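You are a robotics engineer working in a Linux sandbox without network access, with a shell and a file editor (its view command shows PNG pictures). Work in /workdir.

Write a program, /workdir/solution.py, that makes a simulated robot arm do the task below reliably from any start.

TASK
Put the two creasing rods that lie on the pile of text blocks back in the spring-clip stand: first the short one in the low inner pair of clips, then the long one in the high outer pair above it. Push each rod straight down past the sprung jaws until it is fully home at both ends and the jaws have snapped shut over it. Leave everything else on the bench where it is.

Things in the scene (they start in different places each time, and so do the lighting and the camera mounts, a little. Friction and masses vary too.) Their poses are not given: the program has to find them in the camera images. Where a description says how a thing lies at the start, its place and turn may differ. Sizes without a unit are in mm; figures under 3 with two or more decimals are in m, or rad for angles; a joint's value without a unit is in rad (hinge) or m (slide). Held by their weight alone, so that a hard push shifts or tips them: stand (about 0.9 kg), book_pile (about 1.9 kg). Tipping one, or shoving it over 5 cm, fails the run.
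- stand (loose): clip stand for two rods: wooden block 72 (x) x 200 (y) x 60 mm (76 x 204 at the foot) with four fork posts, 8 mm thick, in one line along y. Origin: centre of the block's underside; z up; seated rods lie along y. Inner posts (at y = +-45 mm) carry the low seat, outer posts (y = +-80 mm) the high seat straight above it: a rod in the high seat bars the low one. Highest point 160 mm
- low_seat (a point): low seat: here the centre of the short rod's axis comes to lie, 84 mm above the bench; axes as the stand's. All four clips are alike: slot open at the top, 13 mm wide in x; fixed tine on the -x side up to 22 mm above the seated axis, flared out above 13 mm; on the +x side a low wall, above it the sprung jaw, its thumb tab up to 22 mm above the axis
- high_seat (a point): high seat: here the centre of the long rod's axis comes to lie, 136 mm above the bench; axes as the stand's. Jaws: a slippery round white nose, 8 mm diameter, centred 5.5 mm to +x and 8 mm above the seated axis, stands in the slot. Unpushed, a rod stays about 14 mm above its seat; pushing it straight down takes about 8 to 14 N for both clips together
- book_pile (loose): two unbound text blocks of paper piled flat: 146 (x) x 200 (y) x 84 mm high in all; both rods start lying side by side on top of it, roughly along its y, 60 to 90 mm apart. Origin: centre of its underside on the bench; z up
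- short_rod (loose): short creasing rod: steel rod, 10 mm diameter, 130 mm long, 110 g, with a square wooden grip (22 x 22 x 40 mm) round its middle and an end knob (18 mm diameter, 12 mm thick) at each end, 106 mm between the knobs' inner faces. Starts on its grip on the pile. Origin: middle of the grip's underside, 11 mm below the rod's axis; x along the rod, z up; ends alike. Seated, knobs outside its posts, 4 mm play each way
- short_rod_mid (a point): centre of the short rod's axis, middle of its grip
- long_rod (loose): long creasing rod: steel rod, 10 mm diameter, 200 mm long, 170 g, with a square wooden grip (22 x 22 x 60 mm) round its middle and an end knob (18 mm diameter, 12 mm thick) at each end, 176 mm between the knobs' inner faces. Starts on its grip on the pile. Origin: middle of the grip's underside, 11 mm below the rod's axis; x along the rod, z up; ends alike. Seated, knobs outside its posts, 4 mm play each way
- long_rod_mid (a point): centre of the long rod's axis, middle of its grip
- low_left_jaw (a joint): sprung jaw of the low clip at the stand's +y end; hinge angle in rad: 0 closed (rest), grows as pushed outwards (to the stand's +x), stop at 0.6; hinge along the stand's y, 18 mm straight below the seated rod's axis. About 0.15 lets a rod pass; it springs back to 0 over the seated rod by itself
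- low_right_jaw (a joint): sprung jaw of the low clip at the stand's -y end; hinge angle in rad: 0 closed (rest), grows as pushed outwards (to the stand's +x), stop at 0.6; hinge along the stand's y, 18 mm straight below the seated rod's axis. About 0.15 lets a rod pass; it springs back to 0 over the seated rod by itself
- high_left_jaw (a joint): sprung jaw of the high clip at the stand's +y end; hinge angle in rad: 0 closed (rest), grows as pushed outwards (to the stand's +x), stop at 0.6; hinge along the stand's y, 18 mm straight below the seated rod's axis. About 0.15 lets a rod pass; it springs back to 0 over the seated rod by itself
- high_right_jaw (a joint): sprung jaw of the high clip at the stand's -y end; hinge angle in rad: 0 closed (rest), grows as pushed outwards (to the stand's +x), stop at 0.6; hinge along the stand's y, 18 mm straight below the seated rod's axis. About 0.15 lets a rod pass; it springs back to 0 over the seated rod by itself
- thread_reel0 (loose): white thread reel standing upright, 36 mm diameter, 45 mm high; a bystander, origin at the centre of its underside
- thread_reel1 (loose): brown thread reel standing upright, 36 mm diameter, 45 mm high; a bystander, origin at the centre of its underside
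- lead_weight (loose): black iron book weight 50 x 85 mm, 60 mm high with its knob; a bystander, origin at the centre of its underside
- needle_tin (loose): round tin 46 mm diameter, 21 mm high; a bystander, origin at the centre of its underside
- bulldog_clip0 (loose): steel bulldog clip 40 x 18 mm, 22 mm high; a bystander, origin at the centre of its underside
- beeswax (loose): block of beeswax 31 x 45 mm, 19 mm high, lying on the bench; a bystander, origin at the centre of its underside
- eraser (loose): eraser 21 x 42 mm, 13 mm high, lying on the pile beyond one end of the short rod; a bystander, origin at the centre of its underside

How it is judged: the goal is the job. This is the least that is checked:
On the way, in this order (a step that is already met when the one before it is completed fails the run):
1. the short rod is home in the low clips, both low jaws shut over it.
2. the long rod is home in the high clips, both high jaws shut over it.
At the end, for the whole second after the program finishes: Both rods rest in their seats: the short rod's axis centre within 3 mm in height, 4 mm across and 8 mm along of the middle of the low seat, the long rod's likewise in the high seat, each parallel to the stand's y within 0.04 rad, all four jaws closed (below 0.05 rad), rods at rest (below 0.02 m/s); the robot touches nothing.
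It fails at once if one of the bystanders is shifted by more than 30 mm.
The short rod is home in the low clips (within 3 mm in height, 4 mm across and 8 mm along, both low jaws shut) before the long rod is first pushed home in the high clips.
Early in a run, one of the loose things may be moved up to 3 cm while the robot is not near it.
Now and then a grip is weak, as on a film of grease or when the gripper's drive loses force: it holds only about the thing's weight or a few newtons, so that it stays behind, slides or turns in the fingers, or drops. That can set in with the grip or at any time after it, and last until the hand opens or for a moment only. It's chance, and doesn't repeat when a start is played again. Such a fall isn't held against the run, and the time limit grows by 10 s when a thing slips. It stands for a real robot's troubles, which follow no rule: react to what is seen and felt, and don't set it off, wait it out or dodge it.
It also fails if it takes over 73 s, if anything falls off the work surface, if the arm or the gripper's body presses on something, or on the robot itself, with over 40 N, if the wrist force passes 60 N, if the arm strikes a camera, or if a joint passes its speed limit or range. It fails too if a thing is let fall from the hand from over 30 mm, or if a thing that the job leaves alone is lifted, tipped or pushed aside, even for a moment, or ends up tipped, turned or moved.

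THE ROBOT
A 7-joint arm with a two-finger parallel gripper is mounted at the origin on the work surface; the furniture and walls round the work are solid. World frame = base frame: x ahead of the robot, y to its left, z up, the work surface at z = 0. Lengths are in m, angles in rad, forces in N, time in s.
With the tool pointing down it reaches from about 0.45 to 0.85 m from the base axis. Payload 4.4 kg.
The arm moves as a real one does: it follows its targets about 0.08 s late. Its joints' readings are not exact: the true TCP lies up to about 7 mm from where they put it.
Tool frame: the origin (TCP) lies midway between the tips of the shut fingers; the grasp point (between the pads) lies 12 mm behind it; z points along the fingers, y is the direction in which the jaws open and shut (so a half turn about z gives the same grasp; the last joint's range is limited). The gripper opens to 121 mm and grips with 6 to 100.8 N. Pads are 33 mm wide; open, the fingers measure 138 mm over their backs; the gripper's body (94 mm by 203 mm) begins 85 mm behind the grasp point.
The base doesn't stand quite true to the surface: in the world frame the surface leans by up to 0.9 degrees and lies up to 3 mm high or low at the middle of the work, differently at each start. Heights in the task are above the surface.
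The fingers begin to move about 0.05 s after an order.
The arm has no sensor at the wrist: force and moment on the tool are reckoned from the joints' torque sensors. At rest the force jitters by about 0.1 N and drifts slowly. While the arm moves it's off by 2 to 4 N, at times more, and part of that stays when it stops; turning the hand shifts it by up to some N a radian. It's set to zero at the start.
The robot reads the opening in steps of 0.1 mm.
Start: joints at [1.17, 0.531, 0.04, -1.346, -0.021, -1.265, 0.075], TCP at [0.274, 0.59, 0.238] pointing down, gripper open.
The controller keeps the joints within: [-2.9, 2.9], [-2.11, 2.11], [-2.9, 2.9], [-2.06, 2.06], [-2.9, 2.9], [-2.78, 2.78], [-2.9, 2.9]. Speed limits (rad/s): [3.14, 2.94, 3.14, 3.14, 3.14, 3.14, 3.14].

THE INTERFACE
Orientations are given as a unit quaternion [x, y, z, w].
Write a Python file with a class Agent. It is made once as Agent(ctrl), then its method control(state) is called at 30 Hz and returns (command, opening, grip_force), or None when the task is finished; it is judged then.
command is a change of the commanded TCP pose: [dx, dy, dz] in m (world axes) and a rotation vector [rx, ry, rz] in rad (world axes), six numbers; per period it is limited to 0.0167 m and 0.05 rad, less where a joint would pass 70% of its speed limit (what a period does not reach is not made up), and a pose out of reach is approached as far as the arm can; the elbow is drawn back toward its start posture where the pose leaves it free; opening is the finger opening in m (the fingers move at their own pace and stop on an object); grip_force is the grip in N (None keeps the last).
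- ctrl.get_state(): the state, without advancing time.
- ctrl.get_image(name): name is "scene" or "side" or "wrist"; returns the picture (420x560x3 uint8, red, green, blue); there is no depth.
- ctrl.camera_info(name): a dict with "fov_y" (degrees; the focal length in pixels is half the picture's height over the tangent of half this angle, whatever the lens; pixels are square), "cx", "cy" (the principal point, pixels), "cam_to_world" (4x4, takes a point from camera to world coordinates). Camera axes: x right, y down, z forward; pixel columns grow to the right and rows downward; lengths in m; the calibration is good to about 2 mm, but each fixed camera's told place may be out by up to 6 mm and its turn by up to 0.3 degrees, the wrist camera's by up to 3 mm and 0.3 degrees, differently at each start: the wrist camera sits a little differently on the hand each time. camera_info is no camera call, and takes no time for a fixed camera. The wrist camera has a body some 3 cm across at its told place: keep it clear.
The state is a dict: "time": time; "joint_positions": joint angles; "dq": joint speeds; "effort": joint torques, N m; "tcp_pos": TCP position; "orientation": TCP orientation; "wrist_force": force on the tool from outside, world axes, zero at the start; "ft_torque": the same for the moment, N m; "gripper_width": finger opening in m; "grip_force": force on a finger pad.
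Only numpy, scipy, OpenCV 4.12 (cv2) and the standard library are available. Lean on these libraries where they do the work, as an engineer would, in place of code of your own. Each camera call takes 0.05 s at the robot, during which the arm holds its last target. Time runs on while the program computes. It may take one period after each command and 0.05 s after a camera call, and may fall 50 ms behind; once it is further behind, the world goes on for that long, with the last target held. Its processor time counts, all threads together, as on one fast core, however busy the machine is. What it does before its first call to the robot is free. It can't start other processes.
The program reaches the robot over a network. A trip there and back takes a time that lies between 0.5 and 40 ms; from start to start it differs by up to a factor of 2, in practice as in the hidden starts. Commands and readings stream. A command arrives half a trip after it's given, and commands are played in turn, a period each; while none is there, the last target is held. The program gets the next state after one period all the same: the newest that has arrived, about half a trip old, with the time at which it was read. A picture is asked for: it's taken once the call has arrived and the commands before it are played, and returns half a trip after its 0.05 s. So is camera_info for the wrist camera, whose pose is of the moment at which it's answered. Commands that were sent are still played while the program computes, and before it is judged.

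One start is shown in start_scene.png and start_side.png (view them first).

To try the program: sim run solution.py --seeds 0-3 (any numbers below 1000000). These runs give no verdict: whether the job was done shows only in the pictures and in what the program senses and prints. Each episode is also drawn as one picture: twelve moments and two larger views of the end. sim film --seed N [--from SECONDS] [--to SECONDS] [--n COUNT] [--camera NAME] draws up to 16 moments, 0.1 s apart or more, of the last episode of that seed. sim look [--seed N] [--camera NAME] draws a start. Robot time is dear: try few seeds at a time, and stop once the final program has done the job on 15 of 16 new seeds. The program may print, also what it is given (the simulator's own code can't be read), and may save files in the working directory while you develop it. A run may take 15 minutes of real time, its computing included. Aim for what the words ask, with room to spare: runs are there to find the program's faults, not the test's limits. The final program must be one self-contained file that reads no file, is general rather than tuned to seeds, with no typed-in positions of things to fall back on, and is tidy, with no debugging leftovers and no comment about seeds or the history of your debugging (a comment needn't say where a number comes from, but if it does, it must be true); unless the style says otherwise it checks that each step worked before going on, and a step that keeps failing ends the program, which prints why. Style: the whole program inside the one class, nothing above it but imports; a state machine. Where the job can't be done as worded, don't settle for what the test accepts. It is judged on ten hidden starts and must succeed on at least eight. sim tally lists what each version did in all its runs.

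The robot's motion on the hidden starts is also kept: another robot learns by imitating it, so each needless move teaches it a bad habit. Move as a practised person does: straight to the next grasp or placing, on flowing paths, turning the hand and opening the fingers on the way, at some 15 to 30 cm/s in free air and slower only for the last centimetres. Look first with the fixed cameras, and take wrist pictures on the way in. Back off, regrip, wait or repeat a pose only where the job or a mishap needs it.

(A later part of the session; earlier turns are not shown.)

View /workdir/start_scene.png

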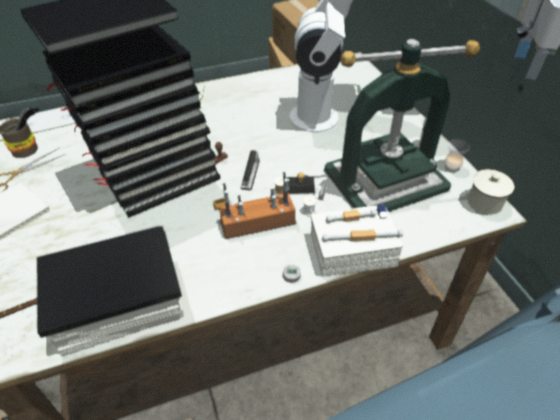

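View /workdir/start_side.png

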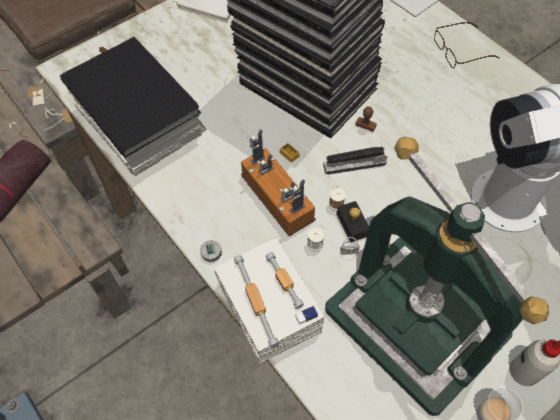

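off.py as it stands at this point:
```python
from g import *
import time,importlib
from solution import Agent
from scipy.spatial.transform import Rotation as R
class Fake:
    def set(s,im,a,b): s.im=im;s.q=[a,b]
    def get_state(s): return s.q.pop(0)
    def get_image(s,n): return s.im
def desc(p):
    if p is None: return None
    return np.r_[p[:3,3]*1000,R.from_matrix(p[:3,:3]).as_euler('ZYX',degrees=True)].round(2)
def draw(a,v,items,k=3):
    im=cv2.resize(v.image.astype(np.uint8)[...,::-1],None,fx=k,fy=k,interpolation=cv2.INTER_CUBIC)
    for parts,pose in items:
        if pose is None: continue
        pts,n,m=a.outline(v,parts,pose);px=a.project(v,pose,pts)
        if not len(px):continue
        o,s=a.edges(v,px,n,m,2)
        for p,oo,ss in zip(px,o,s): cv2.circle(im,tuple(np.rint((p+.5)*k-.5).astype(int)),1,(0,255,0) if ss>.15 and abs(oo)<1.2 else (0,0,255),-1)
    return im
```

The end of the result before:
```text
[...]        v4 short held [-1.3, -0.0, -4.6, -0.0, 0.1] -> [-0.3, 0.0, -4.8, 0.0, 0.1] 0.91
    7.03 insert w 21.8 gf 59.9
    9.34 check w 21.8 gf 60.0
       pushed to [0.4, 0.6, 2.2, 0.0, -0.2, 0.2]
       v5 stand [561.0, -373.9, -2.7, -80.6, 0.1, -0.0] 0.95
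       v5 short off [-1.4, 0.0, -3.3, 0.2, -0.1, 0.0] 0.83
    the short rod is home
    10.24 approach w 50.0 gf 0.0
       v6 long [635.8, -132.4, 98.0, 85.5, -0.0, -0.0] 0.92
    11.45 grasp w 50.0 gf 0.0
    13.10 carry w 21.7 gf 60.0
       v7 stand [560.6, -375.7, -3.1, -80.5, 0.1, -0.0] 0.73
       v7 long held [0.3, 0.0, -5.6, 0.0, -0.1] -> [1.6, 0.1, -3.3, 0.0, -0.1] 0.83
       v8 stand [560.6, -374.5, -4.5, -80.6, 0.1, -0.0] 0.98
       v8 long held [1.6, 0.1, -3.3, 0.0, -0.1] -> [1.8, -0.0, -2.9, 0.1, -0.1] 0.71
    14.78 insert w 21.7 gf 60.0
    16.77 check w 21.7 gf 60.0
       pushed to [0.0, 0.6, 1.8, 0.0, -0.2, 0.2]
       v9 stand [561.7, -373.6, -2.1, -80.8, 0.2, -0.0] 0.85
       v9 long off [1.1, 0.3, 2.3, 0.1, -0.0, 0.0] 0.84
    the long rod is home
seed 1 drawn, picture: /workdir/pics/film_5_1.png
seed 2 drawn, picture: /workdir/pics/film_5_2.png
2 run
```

```bash
cd /workdir; cat > an.py <<'E'
from off import *
import sys
from types import SimpleNamespace as NS
def load(n):
    D=pickle.load(open(f'd/r_{n}.pkl','rb'));f=Fake();a=Agent(f);a.lenses=D['lenses'];return D,a
def view(D,a,k):
    V=D['V'][k];a.mount=V['mount'];a.stand=V['stand']
    for r,(p,h) in zip(a.rods,V['rods']):r.pose,r.held=p,h
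    a.ctrl.set(V['image'],V['before'],V['after']);return a.look(V['name'])
def sheet(n,ks,k=3,crop=np.s_[:300,180:380]):
    D,a=load(n);out=[]
    for j in ks:
        v=view(D,a,j);it=[({'stand':a.stand_parts,'short':a.rods[0].parts,'long':a.rods[1].parts}[f[1]],f[3]) for f in D['F'] if f[0]==j]
        out.append(draw(a,v,it,k)[crop[0].start and crop[0].start*k:crop[0].stop*k,crop[1].start*k:crop[1].stop*k])
    return np.hstack(out)
def push(n,state='insert',last=32):
    D,a=load(n);L=D['L']
    for i in range(1,len(L)):
        if L[i-1][0]==state and L[i][0]!=state:
            for nm,st,h,op in L[i-last:i+12]:print(nm,'%.2f'%st['time'],'cmd %.1f z %.1f'%(h[2]*1e3,st['tcp_pos'][2]*1e3),((st['tcp_pos']-h[:3])[:2]*1e3).round(1),st['wrist_force'].round(1),st['ft_torque'].round(2),'%.1f'%(st['gripper_width']*1e3))
            print()
E
python3 -c "
from an import *
cv2.imwrite('d/m.png',np.vstack([sheet(215035137,[3,4,5]),sheet(215035137,[7,8,9])]))
push(215035137,last=42)"
```

View /workdir/d/m.png

View /workdir/pics/film_5_2.png

```text
insert 7.83 cmd 110.6 z 115.7 [-0.1  0.7] [-5.7  6.4 -1.7] [ 0.04  0.17 -0.63] 21.7
insert 7.86 cmd 109.6 z 113.1 [-0.2  0.8] [-4.8  5.6 -2.1] [ 0.05  0.14 -0.54] 21.7
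insert 7.89 cmd 108.4 z 111.2 [-0.2  0.8] [-4.2  5.3 -2.1] [ 0.07  0.12 -0.48] 21.7
insert 7.92 cmd 107.0 z 110.1 [-0.1  0.7] [-5.5  5.1 -1.7] [ 0.08  0.16 -0.57] 21.7
insert 7.96 cmd 105.5 z 109.4 [0.2 0.6] [-3.9  4.6 -0.3] [-0.02  0.13 -0.43] 21.7
insert 7.99 cmd 104.0 z 108.7 [0.4 0.4] [-3.2  4.9  1.1] [-0.06  0.14 -0.41] 21.7
insert 8.03 cmd 102.5 z 108.0 [0.7 0.1] [-3.7  4.9  0.3] [-0.    0.12 -0.43] 21.7
insert 8.06 cmd 101.0 z 106.9 [ 0.8 -0.1] [-4.8  6.1  0.9] [-0.02  0.15 -0.57] 21.7
insert 8.09 cmd 99.9 z 105.7 [ 0.8 -0.2] [-4.7  6.1  1.3] [-0.07  0.17 -0.55] 21.7
insert 8.12 cmd 99.1 z 104.2 [ 0.7 -0.2] [-4.3  6.1  0.7] [-0.02  0.15 -0.52] 21.7
insert 8.16 cmd 98.7 z 102.6 [ 0.6 -0.1] [-3.5  7.3  0.2] [-0.01  0.14 -0.5 ] 21.7
insert 8.19 cmd 98.3 z 101.2 [ 0.5 -0.1] [-3.8  6.9 -0. ] [ 0.    0.14 -0.48] 21.7
insert 8.22 cmd 97.7 z 100.0 [0.3 0.1] [-4.4  7.5 -1.1] [ 0.11  0.13 -0.55] 21.7
insert 8.26 cmd 97.1 z 99.1 [0.1 0.1] [-5.8  6.8 -0.9] [ 0.08  0.18 -0.65] 21.7
insert 8.29 cmd 96.4 z 98.4 [0.1 0.1] [-5.8  6.   0.3] [-0.02  0.2  -0.61] 21.7
insert 8.32 cmd 95.8 z 97.9 [0.1 0.1] [-5.   6.   0.2] [ 0.01  0.18 -0.55] 21.7
insert 8.36 cmd 95.1 z 97.5 [ 0.2 -0. ] [-5.6  5.   0.1] [-0.02  0.18 -0.6 ] 21.7
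insert 8.39 cmd 94.5 z 96.9 [ 0.2 -0.1] [-5.7  6.   0.3] [-0.    0.18 -0.64] 21.7
insert 8.43 cmd 93.8 z 96.4 [ 0.  -0.1] [-8.9  6.5  5. ] [ 0.06  0.87 -0.72] 21.7
insert 8.46 cmd 93.2 z 95.9 [-0.5 -0.2] [-9.5  6.8  4.8] [ 0.07  1.04 -0.71] 21.7
insert 8.49 cmd 92.5 z 95.3 [-0.9 -0.3] [-9.6  6.6  6.3] [ 0.01  1.15 -0.7 ] 21.7
insert 8.53 cmd 91.9 z 94.8 [-1.  -0.5] [-9.1  7.6  9.6] [ 0.25  1.07 -0.77] 21.7
insert 8.56 cmd 91.2 z 94.2 [-1.  -0.6] [-10.    6.9   9.3] [ 0.16  1.24 -0.8 ] 21.7
insert 8.59 cmd 90.6 z 93.6 [-1.  -0.7] [-9.7  6.8  8.5] [ 0.14  1.2  -0.8 ] 21.7
insert 8.62 cmd 89.9 z 93.0 [-0.9 -0.7] [-9.6  7.4  8.3] [ 0.08  1.12 -0.82] 21.7
insert 8.66 cmd 89.3 z 92.3 [-0.9 -0.8] [-9.6  6.7  7. ] [ 0.08  1.09 -0.75] 21.7
insert 8.69 cmd 88.6 z 91.6 [-0.8 -0.7] [-9.8  6.3  6.4] [ 0.04  1.09 -0.77] 21.7
insert 8.72 cmd 88.0 z 90.9 [-0.8 -0.7] [-9.3  6.6  5.1] [ 0.07  1.   -0.76] 21.7
insert 8.76 cmd 87.3 z 90.2 [-0.8 -0.7] [-9.1  6.8  4.5] [ 0.08  0.99 -0.73] 21.7
insert 8.79 cmd 86.7 z 89.4 [-0.8 -0.6] [-8.9  7.6  3.9] [ 0.02  0.97 -0.74] 21.7
insert 8.82 cmd 86.0 z 88.7 [-0.7 -0.5] [-9.5  6.1  3.4] [-0.04  0.94 -0.75] 21.7
insert 8.86 cmd 85.4 z 87.9 [-0.6 -0.4] [-8.9  6.3  3.3] [-0.16  0.91 -0.71] 21.7
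insert 8.89 cmd 84.7 z 87.1 [-0.5 -0.3] [-8.7  6.3  2. ] [-0.14  0.85 -0.72] 21.7
insert 8.93 cmd 84.1 z 86.3 [-0.3 -0.1] [-8.3  5.9  0.1] [-0.1   0.73 -0.67] 21.7
insert 8.96 cmd 83.4 z 85.5 [-0.2  0. ] [-8.6  6.4 -2.4] [ 0.01  0.62 -0.75] 21.7
insert 8.99 cmd 82.8 z 84.7 [-0.   0.1] [-7.1  7.  -2. ] [ 0.12  0.47 -0.7 ] 21.7
insert 9.03 cmd 82.1 z 84.0 [0.3 0.3] [-5.8  5.6 -1.6] [ 0.12  0.17 -0.59] 21.7
insert 9.06 cmd 81.5 z 83.5 [0.7 0.3] [-4.8  6.5 -0.7] [ 0.09  0.13 -0.57] 21.7
insert 9.09 cmd 80.8 z 82.9 [0.9 0.2] [-4.4  5.5 -0.9] [ 0.06  0.09 -0.52] 21.7
insert 9.12 cmd 80.2 z 82.4 [1.  0.2] [-5.5  4.9 -0.3] [ 0.01  0.16 -0.58] 21.7
insert 9.16 cmd 79.5 z 81.8 [1.  0.2] [-4.7  4.6  1.7] [-0.    0.13 -0.51] 21.7
insert 9.19 cmd 78.9 z 81.5 [1.  0.2] [-5.9  8.7 20.2] [ 0.89  0.47 -0.54] 21.7
check 9.22 cmd 78.9 z 81.4 [1.  0.1] [-6.8 10.1 24. ] [ 1.18  0.73 -0.55] 21.7
check 9.26 cmd 78.9 z 81.3 [1.  0.1] [-7.9 11.2 28.1] [ 1.42  0.93 -0.57] 21.7
check 9.29 cmd 78.9 z 81.3 [1.1 0. ] [-8.6 12.9 32.3] [ 1.69  1.06 -0.61] 21.7
check 9.32 cmd 78.9 z 80.8 [ 1.4 -0.3] [-5.9  6.3  0.3] [-0.04  0.25 -0.61] 23.7
check 9.36 cmd 78.9 z 80.1 [ 1.5 -0.4] [-5.1  5.5  0.9] [-0.06  0.14 -0.59] 27.3
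check 9.39 cmd 78.9 z 79.6 [ 1.3 -0.2] [-5.4  5.8  0.9] [ 0.02  0.15 -0.59] 32.0
check 9.43 cmd 79.2 z 79.2 [ 1. -0.] [-5.6  5.5  0.2] [ 0.06  0.17 -0.57] 37.0
check 9.46 cmd 79.8 z 79.0 [0.7 0.1] [-4.8  5.3  0.4] [ 0.03  0.14 -0.53] 42.2
check 9.49 cmd 81.1 z 78.8 [0.6 0.1] [-4.6  5.3  0.7] [ 0.05  0.13 -0.49] 46.1
check 9.53 cmd 83.1 z 78.8 [ 0.6 -0. ] [-4.7  5.4  0.7] [ 0.03  0.15 -0.52] 48.1
check 9.56 cmd 86.1 z 78.9 [ 0.5 -0. ] [-4.   5.1  0.5] [-0.03  0.1  -0.52] 49.0
check 9.59 cmd 89.9 z 79.4 [-0.   0.2] [-4.4  6.3 -0.1] [ 0.03  0.13 -0.54] 49.5

insert 14.97 cmd 155.2 z 159.9 [0.5 0.5] [-4.9  6.3 -0.6] [ 0.07  0.12 -0.59] 21.7
insert 15.01 cmd 154.5 z 158.5 [0.4 0.4] [-5.1  4.6 -0.9] [ 0.03  0.14 -0.53] 21.7
insert 15.04 cmd 154.0 z 157.1 [0.4 0.4] [-5.8  5.6 -1.7] [ 0.12  0.13 -0.62] 21.7
insert 15.07 cmd 153.6 z 155.8 [0.3 0.3] [-4.5  5.3 -1.4] [ 0.05  0.13 -0.52] 21.7
insert 15.11 cmd 153.1 z 154.8 [0.1 0.3] [-5.6  3.4  0. ] [-0.13  0.2  -0.52] 21.7
insert 15.14 cmd 152.4 z 154.0 [0.  0.3] [-5.6  4.1  0. ] [-0.08  0.2  -0.55] 21.7
insert 15.18 cmd 151.8 z 153.5 [0.  0.2] [-5.4  4.5 -0.4] [-0.    0.18 -0.54] 21.7
insert 15.21 cmd 151.1 z 153.1 [0.1 0.1] [-5.5  4.8 -0.7] [ 0.03  0.16 -0.55] 21.7
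insert 15.24 cmd 150.5 z 152.7 [0.2 0. ] [-5.1  5.6 -1.5] [ 0.11  0.12 -0.57] 21.7
insert 15.28 cmd 149.8 z 152.2 [ 0.2 -0. ] [-5.6  5.7 -1.9] [ 0.14  0.12 -0.61] 21.7
insert 15.31 cmd 149.2 z 151.6 [ 0.2 -0.1] [-5.6  5.9 -1.8] [ 0.14  0.11 -0.62] 21.7
insert 15.34 cmd 148.5 z 151.0 [ 0.2 -0.1] [-5.   5.4 -1.7] [ 0.11  0.13 -0.55] 21.7
insert 15.38 cmd 147.9 z 150.4 [ 0.2 -0.1] [-4.8  5.2 -0.9] [ 0.05  0.12 -0.52] 21.7
insert 15.41 cmd 147.2 z 149.7 [ 0.2 -0.1] [-4.9  6.  -1.2] [ 0.08  0.13 -0.56] 21.7
insert 15.44 cmd 146.6 z 149.0 [ 0.2 -0.1] [-4.   5.8 -0.4] [ 0.05  0.12 -0.48] 21.7
insert 15.47 cmd 145.9 z 148.3 [ 0.2 -0.1] [-4.6  5.  -0.6] [ 0.02  0.14 -0.5 ] 21.7
insert 15.51 cmd 145.3 z 147.6 [ 0.1 -0.1] [-4.4  5.  -1.5] [ 0.08  0.11 -0.47] 21.7
insert 15.54 cmd 144.6 z 147.0 [ 0.1 -0.1] [-4.6  5.6 -1.9] [ 0.13  0.1  -0.53] 21.7
insert 15.57 cmd 143.9 z 146.3 [ 0.1 -0. ] [-5.2  5.2 -1.8] [ 0.13  0.09 -0.57] 21.7
insert 15.61 cmd 143.3 z 145.6 [ 0.2 -0.1] [-4.9  5.2 -1.7] [ 0.13  0.02 -0.64] 21.7
insert 15.64 cmd 142.6 z 145.1 [ 0.  -0.1] [-7.5  5.4  4. ] [ 0.3   0.44 -0.81] 21.7
insert 15.68 cmd 142.0 z 144.7 [-0.  -0.2] [-7.   6.8  8.7] [ 0.49  0.48 -0.83] 21.7
insert 15.71 cmd 141.3 z 144.3 [ 0.  -0.4] [-7.7  6.7  7.8] [ 0.42  0.57 -0.83] 21.7
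insert 15.74 cmd 140.7 z 143.8 [ 0.  -0.5] [-8.2  7.2  7.3] [ 0.35  0.6  -0.9 ] 21.7
insert 15.78 cmd 140.0 z 143.3 [ 0.  -0.6] [-8.   7.1  6.2] [ 0.36  0.57 -0.89] 21.7
insert 15.81 cmd 139.4 z 142.7 [-0.  -0.7] [-7.5  6.9  5.6] [ 0.32  0.53 -0.86] 21.7
insert 15.84 cmd 138.7 z 142.0 [-0.  -0.7] [-8.3  6.4  4.9] [ 0.27  0.53 -0.91] 21.7
insert 15.88 cmd 138.1 z 141.3 [-0.  -0.8] [-8.7  6.1  4.8] [ 0.18  0.53 -0.95] 21.7
insert 15.91 cmd 137.4 z 140.6 [-0.  -0.8] [-8.6  7.3  3.5] [ 0.23  0.48 -0.98] 21.7
insert 15.94 cmd 136.8 z 139.8 [-0.  -0.7] [-8.1  6.2  3.6] [ 0.13  0.49 -0.93] 21.7
insert 15.97 cmd 136.1 z 139.1 [-0.1 -0.7] [-8.6  5.7  2.8] [ 0.07  0.47 -0.96] 21.7
insert 16.01 cmd 135.5 z 138.3 [-0.1 -0.6] [-8.1  5.1  2.8] [-0.04  0.42 -0.89] 21.7
insert 16.04 cmd 134.8 z 137.4 [-0.1 -0.5] [-8.7  4.9  1.6] [-0.09  0.42 -0.94] 21.7
insert 16.07 cmd 134.2 z 136.6 [-0.  -0.4] [-7.3  4.4  0.7] [-0.15  0.35 -0.83] 21.7
insert 16.11 cmd 133.5 z 135.8 [-0.  -0.2] [-6.6  3.9 -0.2] [-0.19  0.26 -0.76] 21.7
insert 16.14 cmd 132.9 z 135.0 [ 0.  -0.1] [-5.5  3.9 -2.1] [-0.03  0.01 -0.67] 21.7
insert 16.18 cmd 132.2 z 134.2 [0.2 0. ] [-6.   5.1 -0.6] [ 0.02  0.12 -0.68] 21.7
insert 16.21 cmd 131.6 z 133.5 [0.2 0.1] [-6.   5.1 -0. ] [-0.    0.15 -0.65] 21.7
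insert 16.24 cmd 130.9 z 132.9 [0.2 0.2] [-6.1  5.7  0.2] [-0.01  0.15 -0.66] 21.7
insert 16.27 cmd 130.3 z 132.3 [0.2 0.3] [-6.   6.7 -0.5] [ 0.06  0.14 -0.69] 21.7
insert 16.31 cmd 129.6 z 131.7 [0.2 0.3] [-5.9  6.7  1.5] [ 0.22  0.13 -0.66] 21.7
insert 16.34 cmd 129.0 z 131.4 [0.3 0.2] [-7.3  9.3 18.5] [ 0.92  0.61 -0.65] 21.7
check 16.38 cmd 129.0 z 131.4 [0.3 0.2] [-8.4 10.2 21.6] [ 1.2   0.8  -0.63] 21.7
check 16.41 cmd 129.0 z 131.3 [0.4 0.1] [-8.9 10.5 24.4] [ 1.29  0.96 -0.62] 21.7
check 16.44 cmd 129.0 z 131.3 [0.5 0. ] [-9.1 11.2 27. ] [ 1.45  1.   -0.64] 21.7
check 16.48 cmd 129.0 z 130.8 [ 0.8 -0.2] [-6.3  5.3 -1. ] [ 0.02  0.16 -0.67] 23.7
check 16.51 cmd 129.0 z 130.2 [ 1.  -0.3] [-5.8  5.5  0.1] [ 0.04  0.13 -0.66] 27.3
check 16.54 cmd 129.0 z 129.6 [ 0.7 -0.1] [-6.   7.   1.4] [ 0.05  0.17 -0.69] 32.0
check 16.57 cmd 129.3 z 129.2 [0.5 0.1] [-5.9  6.5  1. ] [ 0.04  0.19 -0.66] 37.0
check 16.61 cmd 129.9 z 128.9 [0.3 0.2] [-6.1  6.8  1.1] [ 0.03  0.21 -0.67] 42.2
check 16.64 cmd 131.2 z 128.9 [0.2 0.1] [-6.   7.1  1.1] [ 0.03  0.21 -0.68] 46.1
check 16.68 cmd 133.3 z 128.9 [0.2 0.1] [-6.4  6.7  1.7] [ 0.01  0.2  -0.7 ] 48.1
check 16.71 cmd 136.3 z 128.9 [0.1 0.1] [-6.   6.5  1.2] [-0.05  0.16 -0.7 ] 49.0
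check 16.74 cmd 140.1 z 129.4 [-0.4  0.4] [-6.   6.7  0.1] [ 0.03  0.19 -0.68] 49.5
```

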